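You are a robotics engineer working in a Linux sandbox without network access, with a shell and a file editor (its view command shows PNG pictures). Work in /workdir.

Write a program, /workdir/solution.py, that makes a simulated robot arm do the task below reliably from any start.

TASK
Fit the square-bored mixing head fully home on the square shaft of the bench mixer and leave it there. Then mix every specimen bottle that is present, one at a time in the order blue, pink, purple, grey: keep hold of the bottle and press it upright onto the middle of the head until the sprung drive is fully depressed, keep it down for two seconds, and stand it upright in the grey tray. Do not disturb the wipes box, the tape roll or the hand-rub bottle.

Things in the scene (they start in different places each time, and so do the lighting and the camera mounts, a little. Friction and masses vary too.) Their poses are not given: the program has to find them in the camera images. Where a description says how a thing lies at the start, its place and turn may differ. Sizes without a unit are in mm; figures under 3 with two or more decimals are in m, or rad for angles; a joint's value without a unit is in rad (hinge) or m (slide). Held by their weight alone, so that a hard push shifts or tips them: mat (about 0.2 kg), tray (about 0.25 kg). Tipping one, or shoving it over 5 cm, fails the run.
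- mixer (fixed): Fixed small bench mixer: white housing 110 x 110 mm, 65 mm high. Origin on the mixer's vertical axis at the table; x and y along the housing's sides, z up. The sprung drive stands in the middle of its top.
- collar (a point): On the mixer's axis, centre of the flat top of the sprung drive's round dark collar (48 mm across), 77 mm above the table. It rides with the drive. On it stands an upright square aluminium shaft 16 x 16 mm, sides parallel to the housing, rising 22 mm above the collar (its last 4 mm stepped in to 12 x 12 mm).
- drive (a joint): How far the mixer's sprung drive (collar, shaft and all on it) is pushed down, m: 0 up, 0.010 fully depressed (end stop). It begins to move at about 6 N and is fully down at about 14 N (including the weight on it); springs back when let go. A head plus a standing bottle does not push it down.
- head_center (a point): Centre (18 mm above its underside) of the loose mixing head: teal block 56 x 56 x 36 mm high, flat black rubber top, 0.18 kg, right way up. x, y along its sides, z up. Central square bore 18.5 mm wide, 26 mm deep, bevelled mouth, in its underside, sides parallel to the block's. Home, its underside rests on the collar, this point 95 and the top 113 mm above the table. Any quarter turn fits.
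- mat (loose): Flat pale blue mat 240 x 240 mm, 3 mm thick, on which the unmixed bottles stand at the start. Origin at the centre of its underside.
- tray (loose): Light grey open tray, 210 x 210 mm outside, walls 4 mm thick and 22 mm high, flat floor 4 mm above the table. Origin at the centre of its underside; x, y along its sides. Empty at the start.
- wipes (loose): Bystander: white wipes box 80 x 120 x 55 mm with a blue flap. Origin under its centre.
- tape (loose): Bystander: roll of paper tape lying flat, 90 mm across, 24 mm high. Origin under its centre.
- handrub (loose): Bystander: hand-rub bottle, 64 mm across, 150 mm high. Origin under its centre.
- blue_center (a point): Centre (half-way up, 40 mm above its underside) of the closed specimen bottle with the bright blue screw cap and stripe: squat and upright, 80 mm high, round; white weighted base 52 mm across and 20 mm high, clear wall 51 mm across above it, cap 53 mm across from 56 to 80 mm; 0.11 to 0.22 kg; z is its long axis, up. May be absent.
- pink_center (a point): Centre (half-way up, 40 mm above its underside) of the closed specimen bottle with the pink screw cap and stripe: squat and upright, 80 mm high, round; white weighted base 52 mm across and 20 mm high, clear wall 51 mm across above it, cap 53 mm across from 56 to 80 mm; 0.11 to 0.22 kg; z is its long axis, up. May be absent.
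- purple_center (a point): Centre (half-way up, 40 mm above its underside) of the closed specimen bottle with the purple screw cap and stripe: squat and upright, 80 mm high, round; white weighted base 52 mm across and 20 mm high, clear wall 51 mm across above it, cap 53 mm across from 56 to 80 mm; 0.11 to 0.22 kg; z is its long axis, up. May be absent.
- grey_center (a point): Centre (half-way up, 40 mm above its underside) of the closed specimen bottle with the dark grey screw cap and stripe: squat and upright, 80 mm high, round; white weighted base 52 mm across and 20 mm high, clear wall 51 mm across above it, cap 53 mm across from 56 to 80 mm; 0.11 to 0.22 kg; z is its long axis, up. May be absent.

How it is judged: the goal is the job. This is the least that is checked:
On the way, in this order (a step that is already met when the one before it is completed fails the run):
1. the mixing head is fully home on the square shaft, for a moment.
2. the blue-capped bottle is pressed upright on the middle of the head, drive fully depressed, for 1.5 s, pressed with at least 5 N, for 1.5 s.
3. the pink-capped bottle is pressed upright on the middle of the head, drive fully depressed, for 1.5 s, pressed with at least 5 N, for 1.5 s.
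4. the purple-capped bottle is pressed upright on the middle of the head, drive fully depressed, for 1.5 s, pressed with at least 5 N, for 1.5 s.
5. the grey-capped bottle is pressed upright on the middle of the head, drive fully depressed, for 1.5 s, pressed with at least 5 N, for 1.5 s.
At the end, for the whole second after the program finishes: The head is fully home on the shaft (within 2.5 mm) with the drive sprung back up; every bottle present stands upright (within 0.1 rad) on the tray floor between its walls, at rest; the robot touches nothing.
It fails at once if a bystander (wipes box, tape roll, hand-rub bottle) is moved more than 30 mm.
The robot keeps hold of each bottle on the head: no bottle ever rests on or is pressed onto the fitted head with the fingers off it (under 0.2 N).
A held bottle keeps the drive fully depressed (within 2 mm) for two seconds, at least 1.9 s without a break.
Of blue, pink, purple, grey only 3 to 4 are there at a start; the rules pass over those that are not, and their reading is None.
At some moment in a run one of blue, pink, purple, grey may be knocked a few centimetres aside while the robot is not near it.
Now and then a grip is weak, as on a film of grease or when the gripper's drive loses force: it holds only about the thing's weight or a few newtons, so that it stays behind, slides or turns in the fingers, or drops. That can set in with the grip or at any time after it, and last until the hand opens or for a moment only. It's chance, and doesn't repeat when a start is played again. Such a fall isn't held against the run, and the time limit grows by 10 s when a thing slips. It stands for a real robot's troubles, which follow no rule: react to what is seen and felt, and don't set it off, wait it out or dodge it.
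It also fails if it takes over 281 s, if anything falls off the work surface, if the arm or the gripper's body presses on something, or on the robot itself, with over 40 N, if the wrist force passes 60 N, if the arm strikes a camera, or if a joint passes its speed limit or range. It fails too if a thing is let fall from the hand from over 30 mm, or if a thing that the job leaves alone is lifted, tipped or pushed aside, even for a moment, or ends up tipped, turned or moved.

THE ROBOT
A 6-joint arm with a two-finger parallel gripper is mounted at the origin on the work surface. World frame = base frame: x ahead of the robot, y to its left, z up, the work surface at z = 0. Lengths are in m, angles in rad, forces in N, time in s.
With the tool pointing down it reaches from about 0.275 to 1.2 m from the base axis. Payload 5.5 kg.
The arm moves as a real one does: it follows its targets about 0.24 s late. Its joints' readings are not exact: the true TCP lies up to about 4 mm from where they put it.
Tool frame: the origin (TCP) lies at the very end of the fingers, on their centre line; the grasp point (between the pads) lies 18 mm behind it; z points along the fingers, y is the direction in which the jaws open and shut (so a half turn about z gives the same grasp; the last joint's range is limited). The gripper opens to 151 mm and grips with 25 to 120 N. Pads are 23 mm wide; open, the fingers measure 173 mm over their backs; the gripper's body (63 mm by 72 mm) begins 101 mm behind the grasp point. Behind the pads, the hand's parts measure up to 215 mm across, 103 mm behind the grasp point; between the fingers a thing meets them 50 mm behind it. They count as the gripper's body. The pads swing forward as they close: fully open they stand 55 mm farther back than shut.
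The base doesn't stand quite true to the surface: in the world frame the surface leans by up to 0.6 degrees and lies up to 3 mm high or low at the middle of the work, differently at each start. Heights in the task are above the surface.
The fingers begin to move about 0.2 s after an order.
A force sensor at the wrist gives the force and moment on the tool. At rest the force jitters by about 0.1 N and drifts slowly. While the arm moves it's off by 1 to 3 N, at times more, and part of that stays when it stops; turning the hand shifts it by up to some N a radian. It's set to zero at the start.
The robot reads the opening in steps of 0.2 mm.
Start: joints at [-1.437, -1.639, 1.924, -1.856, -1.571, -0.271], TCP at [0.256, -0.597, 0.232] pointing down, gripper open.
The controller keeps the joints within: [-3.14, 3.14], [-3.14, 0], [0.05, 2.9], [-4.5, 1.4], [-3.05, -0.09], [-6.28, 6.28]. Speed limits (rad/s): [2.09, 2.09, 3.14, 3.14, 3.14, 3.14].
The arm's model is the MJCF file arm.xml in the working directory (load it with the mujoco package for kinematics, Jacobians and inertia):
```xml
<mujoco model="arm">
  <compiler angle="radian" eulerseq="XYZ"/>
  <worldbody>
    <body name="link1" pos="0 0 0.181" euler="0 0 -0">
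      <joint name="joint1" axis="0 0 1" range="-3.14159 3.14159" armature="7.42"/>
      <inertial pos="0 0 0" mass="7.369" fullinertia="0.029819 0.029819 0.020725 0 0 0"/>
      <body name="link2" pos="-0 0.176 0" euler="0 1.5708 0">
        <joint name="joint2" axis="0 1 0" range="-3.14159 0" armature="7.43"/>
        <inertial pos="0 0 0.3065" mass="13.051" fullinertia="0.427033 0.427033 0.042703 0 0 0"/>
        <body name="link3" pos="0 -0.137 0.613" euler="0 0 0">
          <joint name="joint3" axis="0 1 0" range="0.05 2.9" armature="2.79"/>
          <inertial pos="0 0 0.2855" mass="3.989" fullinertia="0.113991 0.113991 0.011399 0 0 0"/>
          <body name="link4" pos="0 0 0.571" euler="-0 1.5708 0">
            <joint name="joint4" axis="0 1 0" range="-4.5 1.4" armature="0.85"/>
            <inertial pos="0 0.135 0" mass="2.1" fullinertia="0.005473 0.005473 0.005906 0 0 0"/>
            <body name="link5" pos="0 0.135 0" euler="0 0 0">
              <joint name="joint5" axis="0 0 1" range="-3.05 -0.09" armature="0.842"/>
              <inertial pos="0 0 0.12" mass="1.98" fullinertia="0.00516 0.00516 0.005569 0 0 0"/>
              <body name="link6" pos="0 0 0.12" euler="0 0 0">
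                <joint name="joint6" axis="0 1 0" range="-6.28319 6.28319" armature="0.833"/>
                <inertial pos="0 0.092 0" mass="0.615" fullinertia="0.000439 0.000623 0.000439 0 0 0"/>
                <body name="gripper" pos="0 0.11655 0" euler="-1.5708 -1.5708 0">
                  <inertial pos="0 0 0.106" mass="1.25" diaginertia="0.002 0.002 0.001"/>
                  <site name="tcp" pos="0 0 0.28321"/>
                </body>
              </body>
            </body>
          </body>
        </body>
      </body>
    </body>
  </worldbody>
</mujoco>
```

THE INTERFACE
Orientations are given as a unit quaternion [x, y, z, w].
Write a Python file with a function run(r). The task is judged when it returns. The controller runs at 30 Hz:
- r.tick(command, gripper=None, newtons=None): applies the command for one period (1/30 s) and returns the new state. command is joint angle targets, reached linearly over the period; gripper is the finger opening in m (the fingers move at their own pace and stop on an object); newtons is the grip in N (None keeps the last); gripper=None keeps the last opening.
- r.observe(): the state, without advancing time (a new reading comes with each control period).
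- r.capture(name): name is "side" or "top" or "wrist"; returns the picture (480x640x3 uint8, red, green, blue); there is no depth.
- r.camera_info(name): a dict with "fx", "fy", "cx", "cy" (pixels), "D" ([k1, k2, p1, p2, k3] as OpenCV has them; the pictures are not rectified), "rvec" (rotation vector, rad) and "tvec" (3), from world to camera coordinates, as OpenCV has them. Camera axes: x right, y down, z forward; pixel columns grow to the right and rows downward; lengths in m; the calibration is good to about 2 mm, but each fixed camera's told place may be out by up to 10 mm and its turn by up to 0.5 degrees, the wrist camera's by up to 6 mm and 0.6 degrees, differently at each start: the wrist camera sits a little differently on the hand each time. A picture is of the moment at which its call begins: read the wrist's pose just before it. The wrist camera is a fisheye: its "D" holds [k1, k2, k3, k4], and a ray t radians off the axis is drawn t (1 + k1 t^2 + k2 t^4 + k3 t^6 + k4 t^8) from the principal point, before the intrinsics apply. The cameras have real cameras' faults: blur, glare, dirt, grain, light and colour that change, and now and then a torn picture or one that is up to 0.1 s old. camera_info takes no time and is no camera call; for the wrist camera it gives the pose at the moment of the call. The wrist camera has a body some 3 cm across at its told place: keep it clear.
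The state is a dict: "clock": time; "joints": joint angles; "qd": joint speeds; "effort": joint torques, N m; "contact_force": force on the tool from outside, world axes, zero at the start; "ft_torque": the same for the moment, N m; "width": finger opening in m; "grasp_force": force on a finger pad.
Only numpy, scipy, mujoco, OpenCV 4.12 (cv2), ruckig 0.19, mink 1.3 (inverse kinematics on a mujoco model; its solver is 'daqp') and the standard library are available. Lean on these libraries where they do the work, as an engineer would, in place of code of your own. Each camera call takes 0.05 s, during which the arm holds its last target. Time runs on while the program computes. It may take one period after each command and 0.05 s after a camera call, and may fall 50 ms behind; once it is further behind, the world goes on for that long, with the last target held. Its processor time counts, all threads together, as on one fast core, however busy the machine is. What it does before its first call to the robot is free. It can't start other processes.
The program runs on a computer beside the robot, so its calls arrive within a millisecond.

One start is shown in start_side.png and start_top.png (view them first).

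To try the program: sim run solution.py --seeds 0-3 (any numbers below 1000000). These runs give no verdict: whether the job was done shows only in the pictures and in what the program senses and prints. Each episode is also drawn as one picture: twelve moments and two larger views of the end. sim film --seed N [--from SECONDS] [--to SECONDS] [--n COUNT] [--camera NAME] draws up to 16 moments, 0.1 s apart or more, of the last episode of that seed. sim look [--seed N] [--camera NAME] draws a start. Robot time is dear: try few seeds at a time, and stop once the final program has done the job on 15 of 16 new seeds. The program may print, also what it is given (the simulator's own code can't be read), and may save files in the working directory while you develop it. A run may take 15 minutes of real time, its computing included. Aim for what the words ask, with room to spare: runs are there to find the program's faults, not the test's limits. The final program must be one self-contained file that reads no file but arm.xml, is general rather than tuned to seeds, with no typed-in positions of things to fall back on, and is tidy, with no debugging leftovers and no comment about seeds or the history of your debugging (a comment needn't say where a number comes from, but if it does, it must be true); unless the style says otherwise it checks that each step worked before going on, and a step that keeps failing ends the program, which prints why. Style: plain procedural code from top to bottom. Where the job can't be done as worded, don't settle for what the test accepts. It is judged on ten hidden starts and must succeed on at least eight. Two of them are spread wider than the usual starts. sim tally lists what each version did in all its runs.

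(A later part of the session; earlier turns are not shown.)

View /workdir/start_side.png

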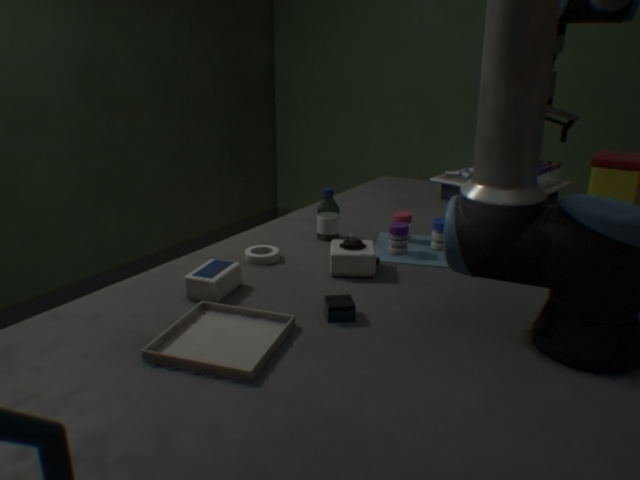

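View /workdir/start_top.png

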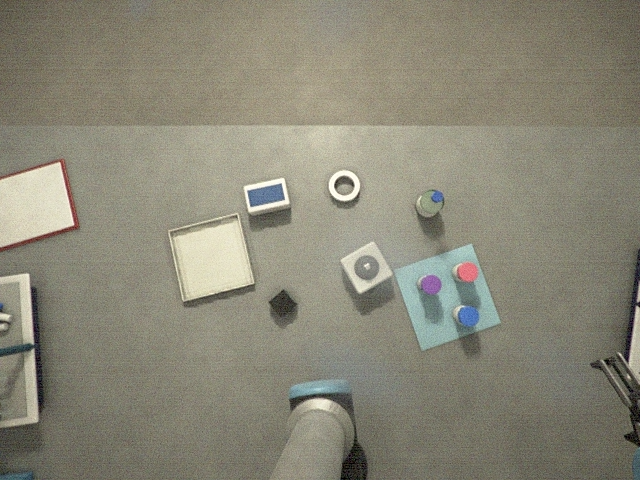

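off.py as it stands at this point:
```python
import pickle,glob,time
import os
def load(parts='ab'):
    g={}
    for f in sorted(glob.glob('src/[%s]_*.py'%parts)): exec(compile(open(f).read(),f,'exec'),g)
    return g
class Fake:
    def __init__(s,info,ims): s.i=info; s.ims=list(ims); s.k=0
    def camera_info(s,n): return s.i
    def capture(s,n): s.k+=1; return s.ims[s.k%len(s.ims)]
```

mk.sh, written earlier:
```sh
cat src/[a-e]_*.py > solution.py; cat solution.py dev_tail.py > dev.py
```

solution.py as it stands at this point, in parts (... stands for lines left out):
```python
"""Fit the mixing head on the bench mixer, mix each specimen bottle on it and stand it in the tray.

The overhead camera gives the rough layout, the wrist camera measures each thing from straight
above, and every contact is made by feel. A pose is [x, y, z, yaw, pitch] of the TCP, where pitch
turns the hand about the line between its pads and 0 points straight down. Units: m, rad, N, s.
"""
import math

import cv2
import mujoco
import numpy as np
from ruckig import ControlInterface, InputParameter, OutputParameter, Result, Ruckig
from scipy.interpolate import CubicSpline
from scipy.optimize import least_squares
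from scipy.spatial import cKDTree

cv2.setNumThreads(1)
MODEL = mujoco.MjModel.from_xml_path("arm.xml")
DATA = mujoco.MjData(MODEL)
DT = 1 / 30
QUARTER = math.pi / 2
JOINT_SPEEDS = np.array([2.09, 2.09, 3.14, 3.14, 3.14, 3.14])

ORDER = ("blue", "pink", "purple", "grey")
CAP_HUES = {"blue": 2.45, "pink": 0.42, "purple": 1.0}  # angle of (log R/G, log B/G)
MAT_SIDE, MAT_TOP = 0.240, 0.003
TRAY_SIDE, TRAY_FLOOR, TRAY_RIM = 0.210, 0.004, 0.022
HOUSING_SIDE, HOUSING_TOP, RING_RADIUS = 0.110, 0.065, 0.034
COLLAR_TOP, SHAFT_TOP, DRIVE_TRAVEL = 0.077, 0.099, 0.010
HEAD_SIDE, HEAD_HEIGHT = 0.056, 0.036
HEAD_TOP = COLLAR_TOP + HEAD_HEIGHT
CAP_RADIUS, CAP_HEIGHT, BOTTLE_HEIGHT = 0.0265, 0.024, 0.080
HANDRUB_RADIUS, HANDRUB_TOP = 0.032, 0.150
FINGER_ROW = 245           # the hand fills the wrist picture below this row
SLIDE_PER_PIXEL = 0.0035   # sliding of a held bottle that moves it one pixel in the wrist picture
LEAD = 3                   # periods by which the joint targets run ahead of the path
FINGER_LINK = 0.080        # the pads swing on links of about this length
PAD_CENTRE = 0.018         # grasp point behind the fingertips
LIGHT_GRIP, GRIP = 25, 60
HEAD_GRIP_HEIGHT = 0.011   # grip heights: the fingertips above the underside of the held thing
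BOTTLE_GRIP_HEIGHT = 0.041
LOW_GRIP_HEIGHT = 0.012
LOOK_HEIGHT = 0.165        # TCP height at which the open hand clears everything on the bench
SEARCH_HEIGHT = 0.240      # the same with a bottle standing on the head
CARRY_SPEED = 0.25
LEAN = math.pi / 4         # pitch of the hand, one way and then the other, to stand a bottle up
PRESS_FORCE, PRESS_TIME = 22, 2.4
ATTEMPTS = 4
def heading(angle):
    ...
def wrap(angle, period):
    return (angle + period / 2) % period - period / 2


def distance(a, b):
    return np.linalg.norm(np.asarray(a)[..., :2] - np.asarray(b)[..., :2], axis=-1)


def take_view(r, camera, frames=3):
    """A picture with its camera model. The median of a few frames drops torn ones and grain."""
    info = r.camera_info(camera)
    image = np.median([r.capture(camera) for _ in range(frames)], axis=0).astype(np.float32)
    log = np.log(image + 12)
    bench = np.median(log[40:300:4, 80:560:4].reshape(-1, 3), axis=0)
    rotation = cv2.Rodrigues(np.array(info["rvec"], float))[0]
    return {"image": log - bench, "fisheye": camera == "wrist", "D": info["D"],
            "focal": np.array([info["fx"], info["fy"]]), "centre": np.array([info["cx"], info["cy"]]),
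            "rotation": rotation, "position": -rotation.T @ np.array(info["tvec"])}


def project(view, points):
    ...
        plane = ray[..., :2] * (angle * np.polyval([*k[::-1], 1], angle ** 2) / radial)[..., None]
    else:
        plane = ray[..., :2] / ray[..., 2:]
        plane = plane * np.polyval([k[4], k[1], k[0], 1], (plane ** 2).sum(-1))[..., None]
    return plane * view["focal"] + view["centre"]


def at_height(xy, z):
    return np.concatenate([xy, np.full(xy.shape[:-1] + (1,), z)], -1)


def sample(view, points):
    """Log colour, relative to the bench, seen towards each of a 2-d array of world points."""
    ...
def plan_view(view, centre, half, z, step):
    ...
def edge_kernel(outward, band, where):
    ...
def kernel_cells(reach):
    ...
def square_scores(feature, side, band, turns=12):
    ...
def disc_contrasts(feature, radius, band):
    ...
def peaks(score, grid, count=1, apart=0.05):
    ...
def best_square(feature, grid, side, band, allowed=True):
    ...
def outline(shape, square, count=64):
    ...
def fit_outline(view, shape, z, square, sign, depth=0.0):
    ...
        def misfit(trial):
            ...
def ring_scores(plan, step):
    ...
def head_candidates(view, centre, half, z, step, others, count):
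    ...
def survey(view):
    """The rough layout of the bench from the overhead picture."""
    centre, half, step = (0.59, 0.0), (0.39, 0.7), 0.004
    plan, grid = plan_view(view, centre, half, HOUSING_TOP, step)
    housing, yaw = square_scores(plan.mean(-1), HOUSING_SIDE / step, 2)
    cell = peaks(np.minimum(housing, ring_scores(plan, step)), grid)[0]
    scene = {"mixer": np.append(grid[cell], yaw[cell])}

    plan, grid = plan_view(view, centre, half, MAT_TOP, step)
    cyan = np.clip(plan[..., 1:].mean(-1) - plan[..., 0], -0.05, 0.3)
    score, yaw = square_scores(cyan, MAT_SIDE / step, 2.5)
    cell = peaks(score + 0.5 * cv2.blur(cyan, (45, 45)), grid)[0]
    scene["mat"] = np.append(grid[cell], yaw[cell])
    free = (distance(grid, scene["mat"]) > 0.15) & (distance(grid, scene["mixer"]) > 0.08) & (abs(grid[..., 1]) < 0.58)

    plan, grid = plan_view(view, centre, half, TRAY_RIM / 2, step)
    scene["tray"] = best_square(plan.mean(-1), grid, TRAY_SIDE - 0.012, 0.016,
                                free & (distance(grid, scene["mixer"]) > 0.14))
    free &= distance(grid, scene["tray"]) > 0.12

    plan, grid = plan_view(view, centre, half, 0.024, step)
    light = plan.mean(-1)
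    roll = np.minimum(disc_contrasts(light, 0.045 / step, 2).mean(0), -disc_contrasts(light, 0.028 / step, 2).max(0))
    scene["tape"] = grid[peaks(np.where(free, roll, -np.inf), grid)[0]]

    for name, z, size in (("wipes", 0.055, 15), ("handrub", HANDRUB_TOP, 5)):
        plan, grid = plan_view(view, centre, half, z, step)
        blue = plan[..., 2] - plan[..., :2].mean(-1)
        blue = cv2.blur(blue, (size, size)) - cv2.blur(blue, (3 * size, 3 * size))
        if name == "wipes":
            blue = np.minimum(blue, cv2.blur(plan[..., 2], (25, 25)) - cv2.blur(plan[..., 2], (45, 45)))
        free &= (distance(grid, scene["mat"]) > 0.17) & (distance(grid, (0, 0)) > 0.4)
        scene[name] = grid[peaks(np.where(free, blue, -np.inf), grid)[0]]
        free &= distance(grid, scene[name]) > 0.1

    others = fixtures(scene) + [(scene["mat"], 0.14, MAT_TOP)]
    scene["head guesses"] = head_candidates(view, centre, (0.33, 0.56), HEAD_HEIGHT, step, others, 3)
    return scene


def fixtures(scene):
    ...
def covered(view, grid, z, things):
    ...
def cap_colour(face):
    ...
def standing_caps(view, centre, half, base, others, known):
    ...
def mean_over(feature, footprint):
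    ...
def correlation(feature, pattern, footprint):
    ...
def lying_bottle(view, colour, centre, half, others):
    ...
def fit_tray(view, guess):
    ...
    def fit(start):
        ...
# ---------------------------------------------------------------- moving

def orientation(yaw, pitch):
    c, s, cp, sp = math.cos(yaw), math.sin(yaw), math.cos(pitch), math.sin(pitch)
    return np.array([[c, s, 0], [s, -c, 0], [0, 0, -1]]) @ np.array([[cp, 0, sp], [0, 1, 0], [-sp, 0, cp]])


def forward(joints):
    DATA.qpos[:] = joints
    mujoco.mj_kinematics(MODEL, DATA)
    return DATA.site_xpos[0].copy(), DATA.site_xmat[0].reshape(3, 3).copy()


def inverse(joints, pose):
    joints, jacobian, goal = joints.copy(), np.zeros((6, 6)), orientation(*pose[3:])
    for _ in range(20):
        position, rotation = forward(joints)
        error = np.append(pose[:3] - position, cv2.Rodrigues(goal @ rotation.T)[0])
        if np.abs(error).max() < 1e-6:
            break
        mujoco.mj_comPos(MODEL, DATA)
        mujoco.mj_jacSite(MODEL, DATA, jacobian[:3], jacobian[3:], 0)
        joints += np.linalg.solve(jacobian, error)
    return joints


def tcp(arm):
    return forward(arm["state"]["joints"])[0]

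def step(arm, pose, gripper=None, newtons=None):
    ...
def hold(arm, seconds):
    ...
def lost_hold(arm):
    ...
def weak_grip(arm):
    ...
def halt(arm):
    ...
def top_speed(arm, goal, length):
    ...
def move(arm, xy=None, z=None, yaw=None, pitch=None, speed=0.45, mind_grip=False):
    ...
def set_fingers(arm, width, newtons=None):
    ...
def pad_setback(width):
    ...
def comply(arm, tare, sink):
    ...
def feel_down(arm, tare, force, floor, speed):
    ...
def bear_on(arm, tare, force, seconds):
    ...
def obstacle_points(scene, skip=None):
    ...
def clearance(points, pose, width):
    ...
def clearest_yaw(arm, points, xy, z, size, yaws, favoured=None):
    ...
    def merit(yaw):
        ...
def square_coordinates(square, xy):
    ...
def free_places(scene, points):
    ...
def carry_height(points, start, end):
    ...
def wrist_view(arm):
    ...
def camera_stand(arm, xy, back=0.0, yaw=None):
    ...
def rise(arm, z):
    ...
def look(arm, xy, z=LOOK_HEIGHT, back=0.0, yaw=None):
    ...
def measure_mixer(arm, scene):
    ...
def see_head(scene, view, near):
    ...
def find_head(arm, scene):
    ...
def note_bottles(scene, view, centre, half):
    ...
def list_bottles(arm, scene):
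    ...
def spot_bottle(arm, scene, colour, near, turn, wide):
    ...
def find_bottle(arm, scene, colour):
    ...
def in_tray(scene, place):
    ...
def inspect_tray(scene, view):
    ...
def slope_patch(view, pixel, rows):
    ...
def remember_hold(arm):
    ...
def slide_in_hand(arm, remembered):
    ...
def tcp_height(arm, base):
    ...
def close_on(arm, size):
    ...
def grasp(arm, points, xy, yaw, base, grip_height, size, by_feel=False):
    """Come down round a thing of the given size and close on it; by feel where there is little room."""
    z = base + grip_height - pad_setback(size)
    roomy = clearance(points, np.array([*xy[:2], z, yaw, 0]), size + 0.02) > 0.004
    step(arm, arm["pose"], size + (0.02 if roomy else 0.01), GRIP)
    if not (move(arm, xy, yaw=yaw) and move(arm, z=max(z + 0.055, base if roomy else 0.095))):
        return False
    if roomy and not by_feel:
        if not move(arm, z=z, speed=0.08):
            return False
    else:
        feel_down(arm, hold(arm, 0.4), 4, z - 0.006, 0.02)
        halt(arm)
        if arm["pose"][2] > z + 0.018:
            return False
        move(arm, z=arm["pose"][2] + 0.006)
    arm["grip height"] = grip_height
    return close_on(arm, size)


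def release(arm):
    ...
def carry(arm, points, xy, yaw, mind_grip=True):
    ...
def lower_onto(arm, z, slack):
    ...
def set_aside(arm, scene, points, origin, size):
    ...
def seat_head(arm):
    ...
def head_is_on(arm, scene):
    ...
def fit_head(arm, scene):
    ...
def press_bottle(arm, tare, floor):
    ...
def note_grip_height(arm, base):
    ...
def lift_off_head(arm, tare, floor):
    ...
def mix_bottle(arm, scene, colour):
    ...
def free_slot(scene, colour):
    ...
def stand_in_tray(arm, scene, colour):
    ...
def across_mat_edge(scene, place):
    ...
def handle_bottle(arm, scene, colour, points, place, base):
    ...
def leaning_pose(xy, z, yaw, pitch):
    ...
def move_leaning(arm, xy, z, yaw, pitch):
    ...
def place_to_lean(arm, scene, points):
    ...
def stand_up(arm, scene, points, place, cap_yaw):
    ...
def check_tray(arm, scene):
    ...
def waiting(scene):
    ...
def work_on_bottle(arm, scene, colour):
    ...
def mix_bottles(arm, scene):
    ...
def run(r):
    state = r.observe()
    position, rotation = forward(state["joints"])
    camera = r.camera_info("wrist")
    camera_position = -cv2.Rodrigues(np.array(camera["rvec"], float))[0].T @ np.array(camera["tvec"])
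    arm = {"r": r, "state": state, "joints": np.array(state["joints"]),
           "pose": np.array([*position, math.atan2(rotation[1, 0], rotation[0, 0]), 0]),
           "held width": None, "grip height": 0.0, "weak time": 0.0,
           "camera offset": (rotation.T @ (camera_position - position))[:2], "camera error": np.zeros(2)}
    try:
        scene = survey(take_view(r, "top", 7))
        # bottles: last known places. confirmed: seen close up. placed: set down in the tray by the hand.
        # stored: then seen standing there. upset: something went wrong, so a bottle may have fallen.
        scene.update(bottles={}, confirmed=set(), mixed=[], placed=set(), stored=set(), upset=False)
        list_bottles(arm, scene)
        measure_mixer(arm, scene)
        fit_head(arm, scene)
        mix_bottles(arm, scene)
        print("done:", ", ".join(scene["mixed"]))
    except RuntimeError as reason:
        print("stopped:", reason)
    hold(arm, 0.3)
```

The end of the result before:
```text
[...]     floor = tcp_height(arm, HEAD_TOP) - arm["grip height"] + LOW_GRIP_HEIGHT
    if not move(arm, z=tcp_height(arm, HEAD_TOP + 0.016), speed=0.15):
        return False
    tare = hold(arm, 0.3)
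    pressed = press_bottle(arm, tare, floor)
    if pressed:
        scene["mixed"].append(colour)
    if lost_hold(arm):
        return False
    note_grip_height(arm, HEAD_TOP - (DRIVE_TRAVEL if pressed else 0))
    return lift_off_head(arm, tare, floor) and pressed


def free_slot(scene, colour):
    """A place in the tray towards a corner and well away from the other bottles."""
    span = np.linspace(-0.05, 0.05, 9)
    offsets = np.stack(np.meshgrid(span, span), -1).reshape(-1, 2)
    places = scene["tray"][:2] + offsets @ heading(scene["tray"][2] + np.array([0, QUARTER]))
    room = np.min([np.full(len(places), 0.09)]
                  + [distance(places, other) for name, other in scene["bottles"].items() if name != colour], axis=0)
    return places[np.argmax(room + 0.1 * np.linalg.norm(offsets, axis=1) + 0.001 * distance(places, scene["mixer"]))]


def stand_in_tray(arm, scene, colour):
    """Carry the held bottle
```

```bash
cd /workdir; cp solution.py old_sol.py; python - <<'E'
s=open('src/b_vision.py').read()
a=s.index('    return {"image": log - bench'); b=s.index('def at_height')
s=s[:a]+'''    matrix = np.array([[info["fx"], 0, info["cx"]], [0, info["fy"], info["cy"]], [0, 0, 1]])
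    return {"image": log - bench, "fisheye": camera == "wrist", "K": matrix, "D": np.array(info["D"], float),
            "rvec": np.array(info["rvec"], float), "position": camera_position(info)}


def project(view, points):
    relative = (points - view["position"]).reshape(-1, 1, 3)
    model = cv2.fisheye if view["fisheye"] else cv2
    pixels = model.projectPoints(relative, view["rvec"], np.zeros(3), view["K"], view["D"])[0]
    return pixels.reshape(*points.shape[:-1], 2)


'''+s[b:]
s=s.replace('''    rotation = cv2.Rodrigues(np.array(info["rvec"], float))[0]\n''','')
s=s.replace('''def take_view(''','''def camera_position(info):
    return -cv2.Rodrigues(np.array(info["rvec"], float))[0].T @ np.array(info["tvec"])


def take_view(''')
s=s.replace('''    """The rough layout of the bench from the overhead picture."""''','''    """The rough layout from the overhead picture, searched over the bench in front of the robot."""''')
open('src/b_vision.py','w').write(s)
s=open('src/c_motion.py').read()
a=s.index('def forward'); b=s.index('def tcp(')
s=s[:a]+'''def forward(joints):
    ARM_MODEL.update(np.array(joints, float))
    frame = ARM_MODEL.get_transform_frame_to_world("tcp", "site")
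    return frame.translation().copy(), frame.rotation().as_matrix()


def inverse(joints, pose):
    ARM_MODEL.update(joints)
    REACH.set_target(mink.SE3.from_rotation_and_translation(mink.SO3.from_matrix(orientation(*pose[3:])), pose[:3]))
    for _ in range(20):
        if np.abs(REACH.compute_error(ARM_MODEL)).max() < 1e-6:
            break
        ARM_MODEL.integrate_inplace(mink.solve_ik(ARM_MODEL, [REACH], DT, "daqp", limits=JOINT_LIMITS), DT)
    return ARM_MODEL.q.copy()


'''+s[b:]
open('src/c_motion.py','w').write(s)
s=open('src/a_head.py').read()
s=s.replace('import mujoco\n','import mink\nimport mujoco\n').replace('''MODEL = mujoco.MjModel.from_xml_path("arm.xml")
DATA = mujoco.MjData(MODEL)
''','''ARM_MODEL = mink.Configuration(mujoco.MjModel.from_xml_path("arm.xml"))
REACH = mink.FrameTask("tcp", "site", position_cost=1.0, orientation_cost=1.0)
JOINT_LIMITS = [mink.ConfigurationLimit(ARM_MODEL.model)]
''').replace('''JOINT_SPEEDS = np.array([2.09, 2.09, 3.14, 3.14, 3.14, 3.14])\n''','').replace("DT = 1 / 30","JOINT_SPEEDS = np.array([2.09, 2.09, 3.14, 3.14, 3.14, 3.14])\nDT = 1 / 30")
s=s.replace("above, and every contact is made by feel. A pose","above, and things are seated, pressed and set down by feel.\n\nA pose").replace("""A pose is [x, y, z, yaw, pitch] of the TCP, where pitch
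turns the hand about the line between its pads and 0 points straight down. Units: m, rad, N, s.""","""A pose is [x, y, z, yaw, pitch] of the TCP, where pitch turns the hand about the line between its
pads and 0 points straight down. Units: m, rad, N, s.""")
open('src/a_head.py','w').write(s)
s=open('src/d_task.py').read()
s=s.replace('''    if not (move(arm, xy, yaw=yaw) and move(arm, z=max(z + 0.055, base if roomy else 0.095))):''','''    slow_from = z + 0.055 if roomy else max(z + 0.055, BOTTLE_HEIGHT + 0.015)
    if not (move(arm, xy, yaw=yaw) and move(arm, z=slow_from)):''')
s=s.replace('''    camera = r.camera_info("wrist")
    camera_position = -cv2.Rodrigues(np.array(camera["rvec"], float))[0].T @ np.array(camera["tvec"])
''','''    camera = camera_position(r.camera_info("wrist"))
''').replace("(camera_position - position)","(camera - position)")
open('src/d_task.py','w').write(s)
E
sh mk.sh; python - <<'E'
import solution as N, old_sol as O, numpy as np, pickle, cv2, time
from off import Fake
R=pickle.load(open('data/r_25600240.pkl','rb'))
for k in (0,1):
    tag,t,cam,info,j=R['views'][k]; im=cv2.imdecode(j,1); a,b=N.take_view(Fake(info,[im]),cam,1),O.take_view(Fake(info,[im]),cam,1)
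    P=np.random.rand(50,50,3)*[.4,.4,.1]+[*a['position'][:2]-.2,0]; print(cam,abs(N.project(a,P)-O.project(b,P)).max(),N.project(a,P[0,0]))
    for M,v in((N,a),(O,b)):
        t=time.time(); x=M.survey(v)['mat'] if k==0 else M.standing_caps(v,v['position'][:2],.2,.003,[],{}); print(x,time.time()-t)
q=np.array([-1.437,-1.639,1.924,-1.856,-1.571,-.271]); qo=q.copy(); t=time.time(); e=0
for l in R['log'][:2500]: q=N.inverse(q,l[1:6]); N.forward(q)
print('ms/tick',(time.time()-t)/2.5)
for l in R['log'][:2500]: qo=O.inverse(qo,l[1:6])
print(abs(q-qo).max())
arm=dict(joints=N.inverse(q,np.array([.33,-.5,.2,-2.5,0])),pose=np.array([.33,-.5,.2,-2.5,0]))
qq=q
for p in np.linspace(R['log'][2499][1:6],arm['pose'],30): qq=N.inverse(qq,p)
arm['joints']=qq; g=np.array([.3,.5,.2,3,0]); L=np.linalg.norm((g-arm['pose'])*[1,1,1,.25,.45]); t=time.time(); print(N.top_speed(arm,g,L),time.time()-t,O.top_speed(arm,g,L))
E
awk 'length>120{print FILENAME": "FNR}' solution.py; sed -n '/^def stand_in_tray/,$p' solution.py
```

```text
top 0.03741395349283039 [338.55109045 320.65682979]
[ 0.558 -0.264  0.   ] 1.7941827774047852
[ 0.558 -0.264  0.   ] 1.5889346599578857
wrist 1.1368683772161603e-13 [316.36241483  27.18929352]
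{'pink': array([ 0.62458972, -0.21225633]), 'grey': array([ 0.49210317, -0.2138053 ]), 'purple': array([ 0.60752042, -0.33353443]), 'blue': array([ 0.52513924, -0.32112856])} 0.45840954780578613
{'pink': array([ 0.62458972, -0.21225633]), 'grey': array([ 0.49210317, -0.2138053 ]), 'purple': array([ 0.60752042, -0.33353443]), 'blue': array([ 0.52513924, -0.32112856])} 0.3961181640625
ms/tick 0.23068523406982422
9.224101482629976e-10
0.6885202255368813 0.005781412124633789 0.6885186585233913
def stand_in_tray(arm, scene, colour):
    """Carry the held bottle to the tray and set it down at a place that is seen to be free."""
    remembered = remember_hold(arm)
    rise(arm, tcp_height(arm, HEAD_TOP + 0.025))
    if not carry(arm, obstacle_points(scene, colour), *camera_stand(arm, scene["tray"], 0.03)):
        return False
    inspect_tray(scene, wrist_view(arm))
    slot, points = free_slot(scene, colour), obstacle_points(scene, colour)
    z = tcp_height(arm, TRAY_FLOOR)
    yaw = clearest_yaw(arm, points, slot, z, 2 * CAP_RADIUS, np.arange(24) * math.pi / 12)
    if not carry(arm, points, slot, yaw, mind_grip=False):
        return False
    return lower_onto(arm, z, 0.03 if slide_in_hand(arm, remembered) > 0.003 or weak_grip(arm) else 0)


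def across_mat_edge(scene, place):
    """For a bottle that may be tilted on the mat's edge, the yaw at which the jaws square it up."""
    reach = np.abs(square_coordinates(scene["mat"], place))
    if MAT_SIDE / 2 - 0.015 < reach.max() < MAT_SIDE / 2 + 0.04:
        return scene["mat"][2] + QUARTER * (1 + np.argmax(reach))
    return None


def handle_bottle(arm, scene, colour, points, place, base):
    """Take an upright bottle, mix it unless that is done, and stand it in the tray. Returns what came of it."""
    size, turns = 2 * CAP_RADIUS, np.arange(36) * math.pi / 18
    yaw = clearest_yaw(arm, points, place, base + BOTTLE_GRIP_HEIGHT, size, turns, across_mat_edge(scene, place))
    if not grasp(arm, points, place, yaw, base, BOTTLE_GRIP_HEIGHT, size):
        return "missed"
    remembered = remember_hold(arm)
    if not move(arm, z=arm["pose"][2] + 0.015, mind_grip=True) or slide_in_hand(arm, remembered) > 0.005:
        return "slipped on lifting"
    if colour not in scene["mixed"]:
        round_mixer = points[distance(points, scene["mixer"]) > 0.09]
        yaw = clearest_yaw(arm, round_mixer, scene["mixer"], HEAD_TOP, size, yaw + turns)
        if not carry(arm, points, scene["mixer"], yaw) or slide_in_hand(arm, remembered) > 0.005:
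            return "slipped on the way to the mixer"
        if not mix_bottle(arm, scene, colour):
            return "slipped on the head"
    return "placed" if stand_in_tray(arm, scene, colour) else "slipped on the way to the tray"


def leaning_pose(xy, z, yaw, pitch):
    """The pose that puts the grasp point of the hand, closed on a bottle, at xy, z."""
    reach = PAD_CENTRE + pad_setback(2 * CAP_RADIUS)
    return np.array([*(np.append(xy, z) + reach * orientation(yaw, pitch)[:, 2]), yaw, pitch])


def move_leaning(arm, xy, z, yaw, pitch):
    pose = leaning_pose(xy, z, yaw, pitch)
    return move(arm, pose[:2], pose[2], yaw, pitch, CARRY_SPEED)


def place_to_lean(arm, scene, points):
    """A free place, and a yaw across the arm's reach, where the hand has room to lean either way."""
    places = free_places(scene, points)
    for place in places[np.argsort(np.abs(places[:, 1]) + 0.5 * distance(places, arm["pose"]))]:
        yaws = math.atan2(place[1], place[0]) + np.array([QUARTER, -QUARTER])
        for yaw in sorted(yaws, key=lambda angle: abs(angle - arm["pose"][3])):
            poses = [leaning_pose(place, z, yaw, pitch) for z, pitch in ((0.03, 0), (0.03, LEAN), (0.045, -LEAN))]
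            if np.linalg.norm(place) > 0.4 and all(clearance(points, pose, 0.075) > 0.012 for pose in poses):
                return place, yaw
    raise RuntimeError("there is no room to stand a fallen bottle up")


def stand_up(arm, scene, points, place, cap_yaw):
    """Lay a fallen bottle where there is room, grip it again with the hand leaning over its cap and
    swing the hand through a quarter turn. One that is hemmed in is first taken out by its ends."""
    size, yaw = 2 * CAP_RADIUS, wrap(cap_yaw + math.pi, 2 * math.pi)
    tall = points[points[:, 2] > TRAY_RIM]
    if clearance(tall, np.array([*place, 0.01, yaw, 0]), size + 0.01) < 0.001:
        yaw = wrap(cap_yaw + QUARTER, math.pi)
        if grasp(arm, points, place, yaw, MAT_TOP, LOW_GRIP_HEIGHT, BOTTLE_HEIGHT + 0.004, by_feel=True):
            set_aside(arm, scene, points, None, BOTTLE_HEIGHT)
        return
    if grasp(arm, points, place, yaw, MAT_TOP, LOW_GRIP_HEIGHT - 0.002, size, by_feel=True):
        place, yaw = place_to_lean(arm, scene, points)
        if carry(arm, points, place, yaw, mind_grip=False) and lower_onto(arm, tcp_height(arm, MAT_TOP), 0.005):
            arm["held width"] = None
            set_fingers(arm, size + 0.008)
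            if (move_leaning(arm, place, 0.034, yaw, LEAN) and close_on(arm, size)
                    and move_leaning(arm, place, 0.075, yaw, LEAN) and move_leaning(arm, place, 0.075, yaw, -LEAN)):
                lower_onto(arm, leaning_pose(place, MAT_TOP + BOTTLE_HEIGHT / 2, yaw, -LEAN)[2], 0.005)


def check_tray(arm, scene):
    """See which of the placed bottles stand in the tray; from a second side if one does not show."""
    seen = set()
    for turn in (0, 1.6):
        seen |= inspect_tray(scene, look(arm, scene["tray"], 0.2, 0.03, arm["pose"][3] + turn))
        if seen >= scene["placed"]:
            break
    scene["stored"] = seen & scene["placed"]
    scene["upset"] |= scene["stored"] != scene["placed"]


def waiting(scene):
    return [colour for colour in ORDER if colour in scene["bottles"] and colour not in scene["stored"]]


def work_on_bottle(arm, scene, colour):
    """One try at bringing a bottle nearer to being mixed and standing in the tray."""
    found = find_bottle(arm, scene, colour)
    if found is None:
        if len(scene["bottles"]) < 4 or colour in scene["confirmed"]:
            raise RuntimeError(f"the {colour} bottle is not to be found")
        del scene["bottles"][colour]
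        return "not there on a close look"
    place, base, cap_yaw = found
    scene["confirmed"].add(colour)
    if waiting(scene)[0] != colour:
        return "waits for a bottle that has only now shown"
    if colour in scene["placed"] and cap_yaw is None and in_tray(scene, place):
        scene["stored"].add(colour)
        return "stands in the tray"
    scene["placed"].discard(colour)
    points = obstacle_points(scene, colour)
    if cap_yaw is None:
        outcome = handle_bottle(arm, scene, colour, points, place, base)
        if outcome.startswith("slipped"):
            set_aside(arm, scene, points, place if base == MAT_TOP else None, 2 * CAP_RADIUS)
    else:
        stand_up(arm, scene, points, place, cap_yaw)
        outcome = "found on its side"
    if lost_hold(arm):
        outcome += ", fell from the hand"
    scene["bottles"][colour] = arm["pose"][:2].copy()
    release(arm)
    if outcome != "placed":
        scene["upset"] = True
        return outcome
    scene["placed"].add(colour)
    check_tray(arm, scene)
    return "mixed, stands in the tray" if colour in scene["stored"] else "not seen in the tray"


def mix_bottles(arm, scene):
    tries = dict.fromkeys(ORDER, 0)
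    while waiting(scene):
        colour = waiting(scene)[0]
        tries[colour] += 1
        if tries[colour] > 2 * ATTEMPTS:
            raise RuntimeError(f"the {colour} bottle could not be mixed and stood in the tray")
        outcome = work_on_bottle(arm, scene, colour)
        print(f"{colour}: {outcome} at {arm['state']['clock']:.0f} s")


def run(r):
    state = r.observe()
    position, rotation = forward(state["joints"])
    camera = camera_position(r.camera_info("wrist"))
    arm = {"r": r, "state": state, "joints": np.array(state["joints"]),
           "pose": np.array([*position, math.atan2(rotation[1, 0], rotation[0, 0]), 0]),
           "held width": None, "grip height": 0.0, "weak time": 0.0,
           "camera offset": (rotation.T @ (camera - position))[:2], "camera error": np.zeros(2)}
    try:
        scene = survey(take_view(r, "top", 7))
        # bottles: last known places. confirmed: seen close up. placed: set down in the tray by the hand.
        # stored: then seen standing there. upset: something went wrong, so a bottle may have fallen.
        scene.update(bottles={}, confirmed=set(), mixed=[], placed=set(), stored=set(), upset=False)
        list_bottles(arm, scene)
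        measure_mixer(arm, scene)
        fit_head(arm, scene)
        mix_bottles(arm, scene)
        print("done:", ", ".join(scene["mixed"]))
    except RuntimeError as reason:
        print("stopped:", reason)
    hold(arm, 0.3)
```

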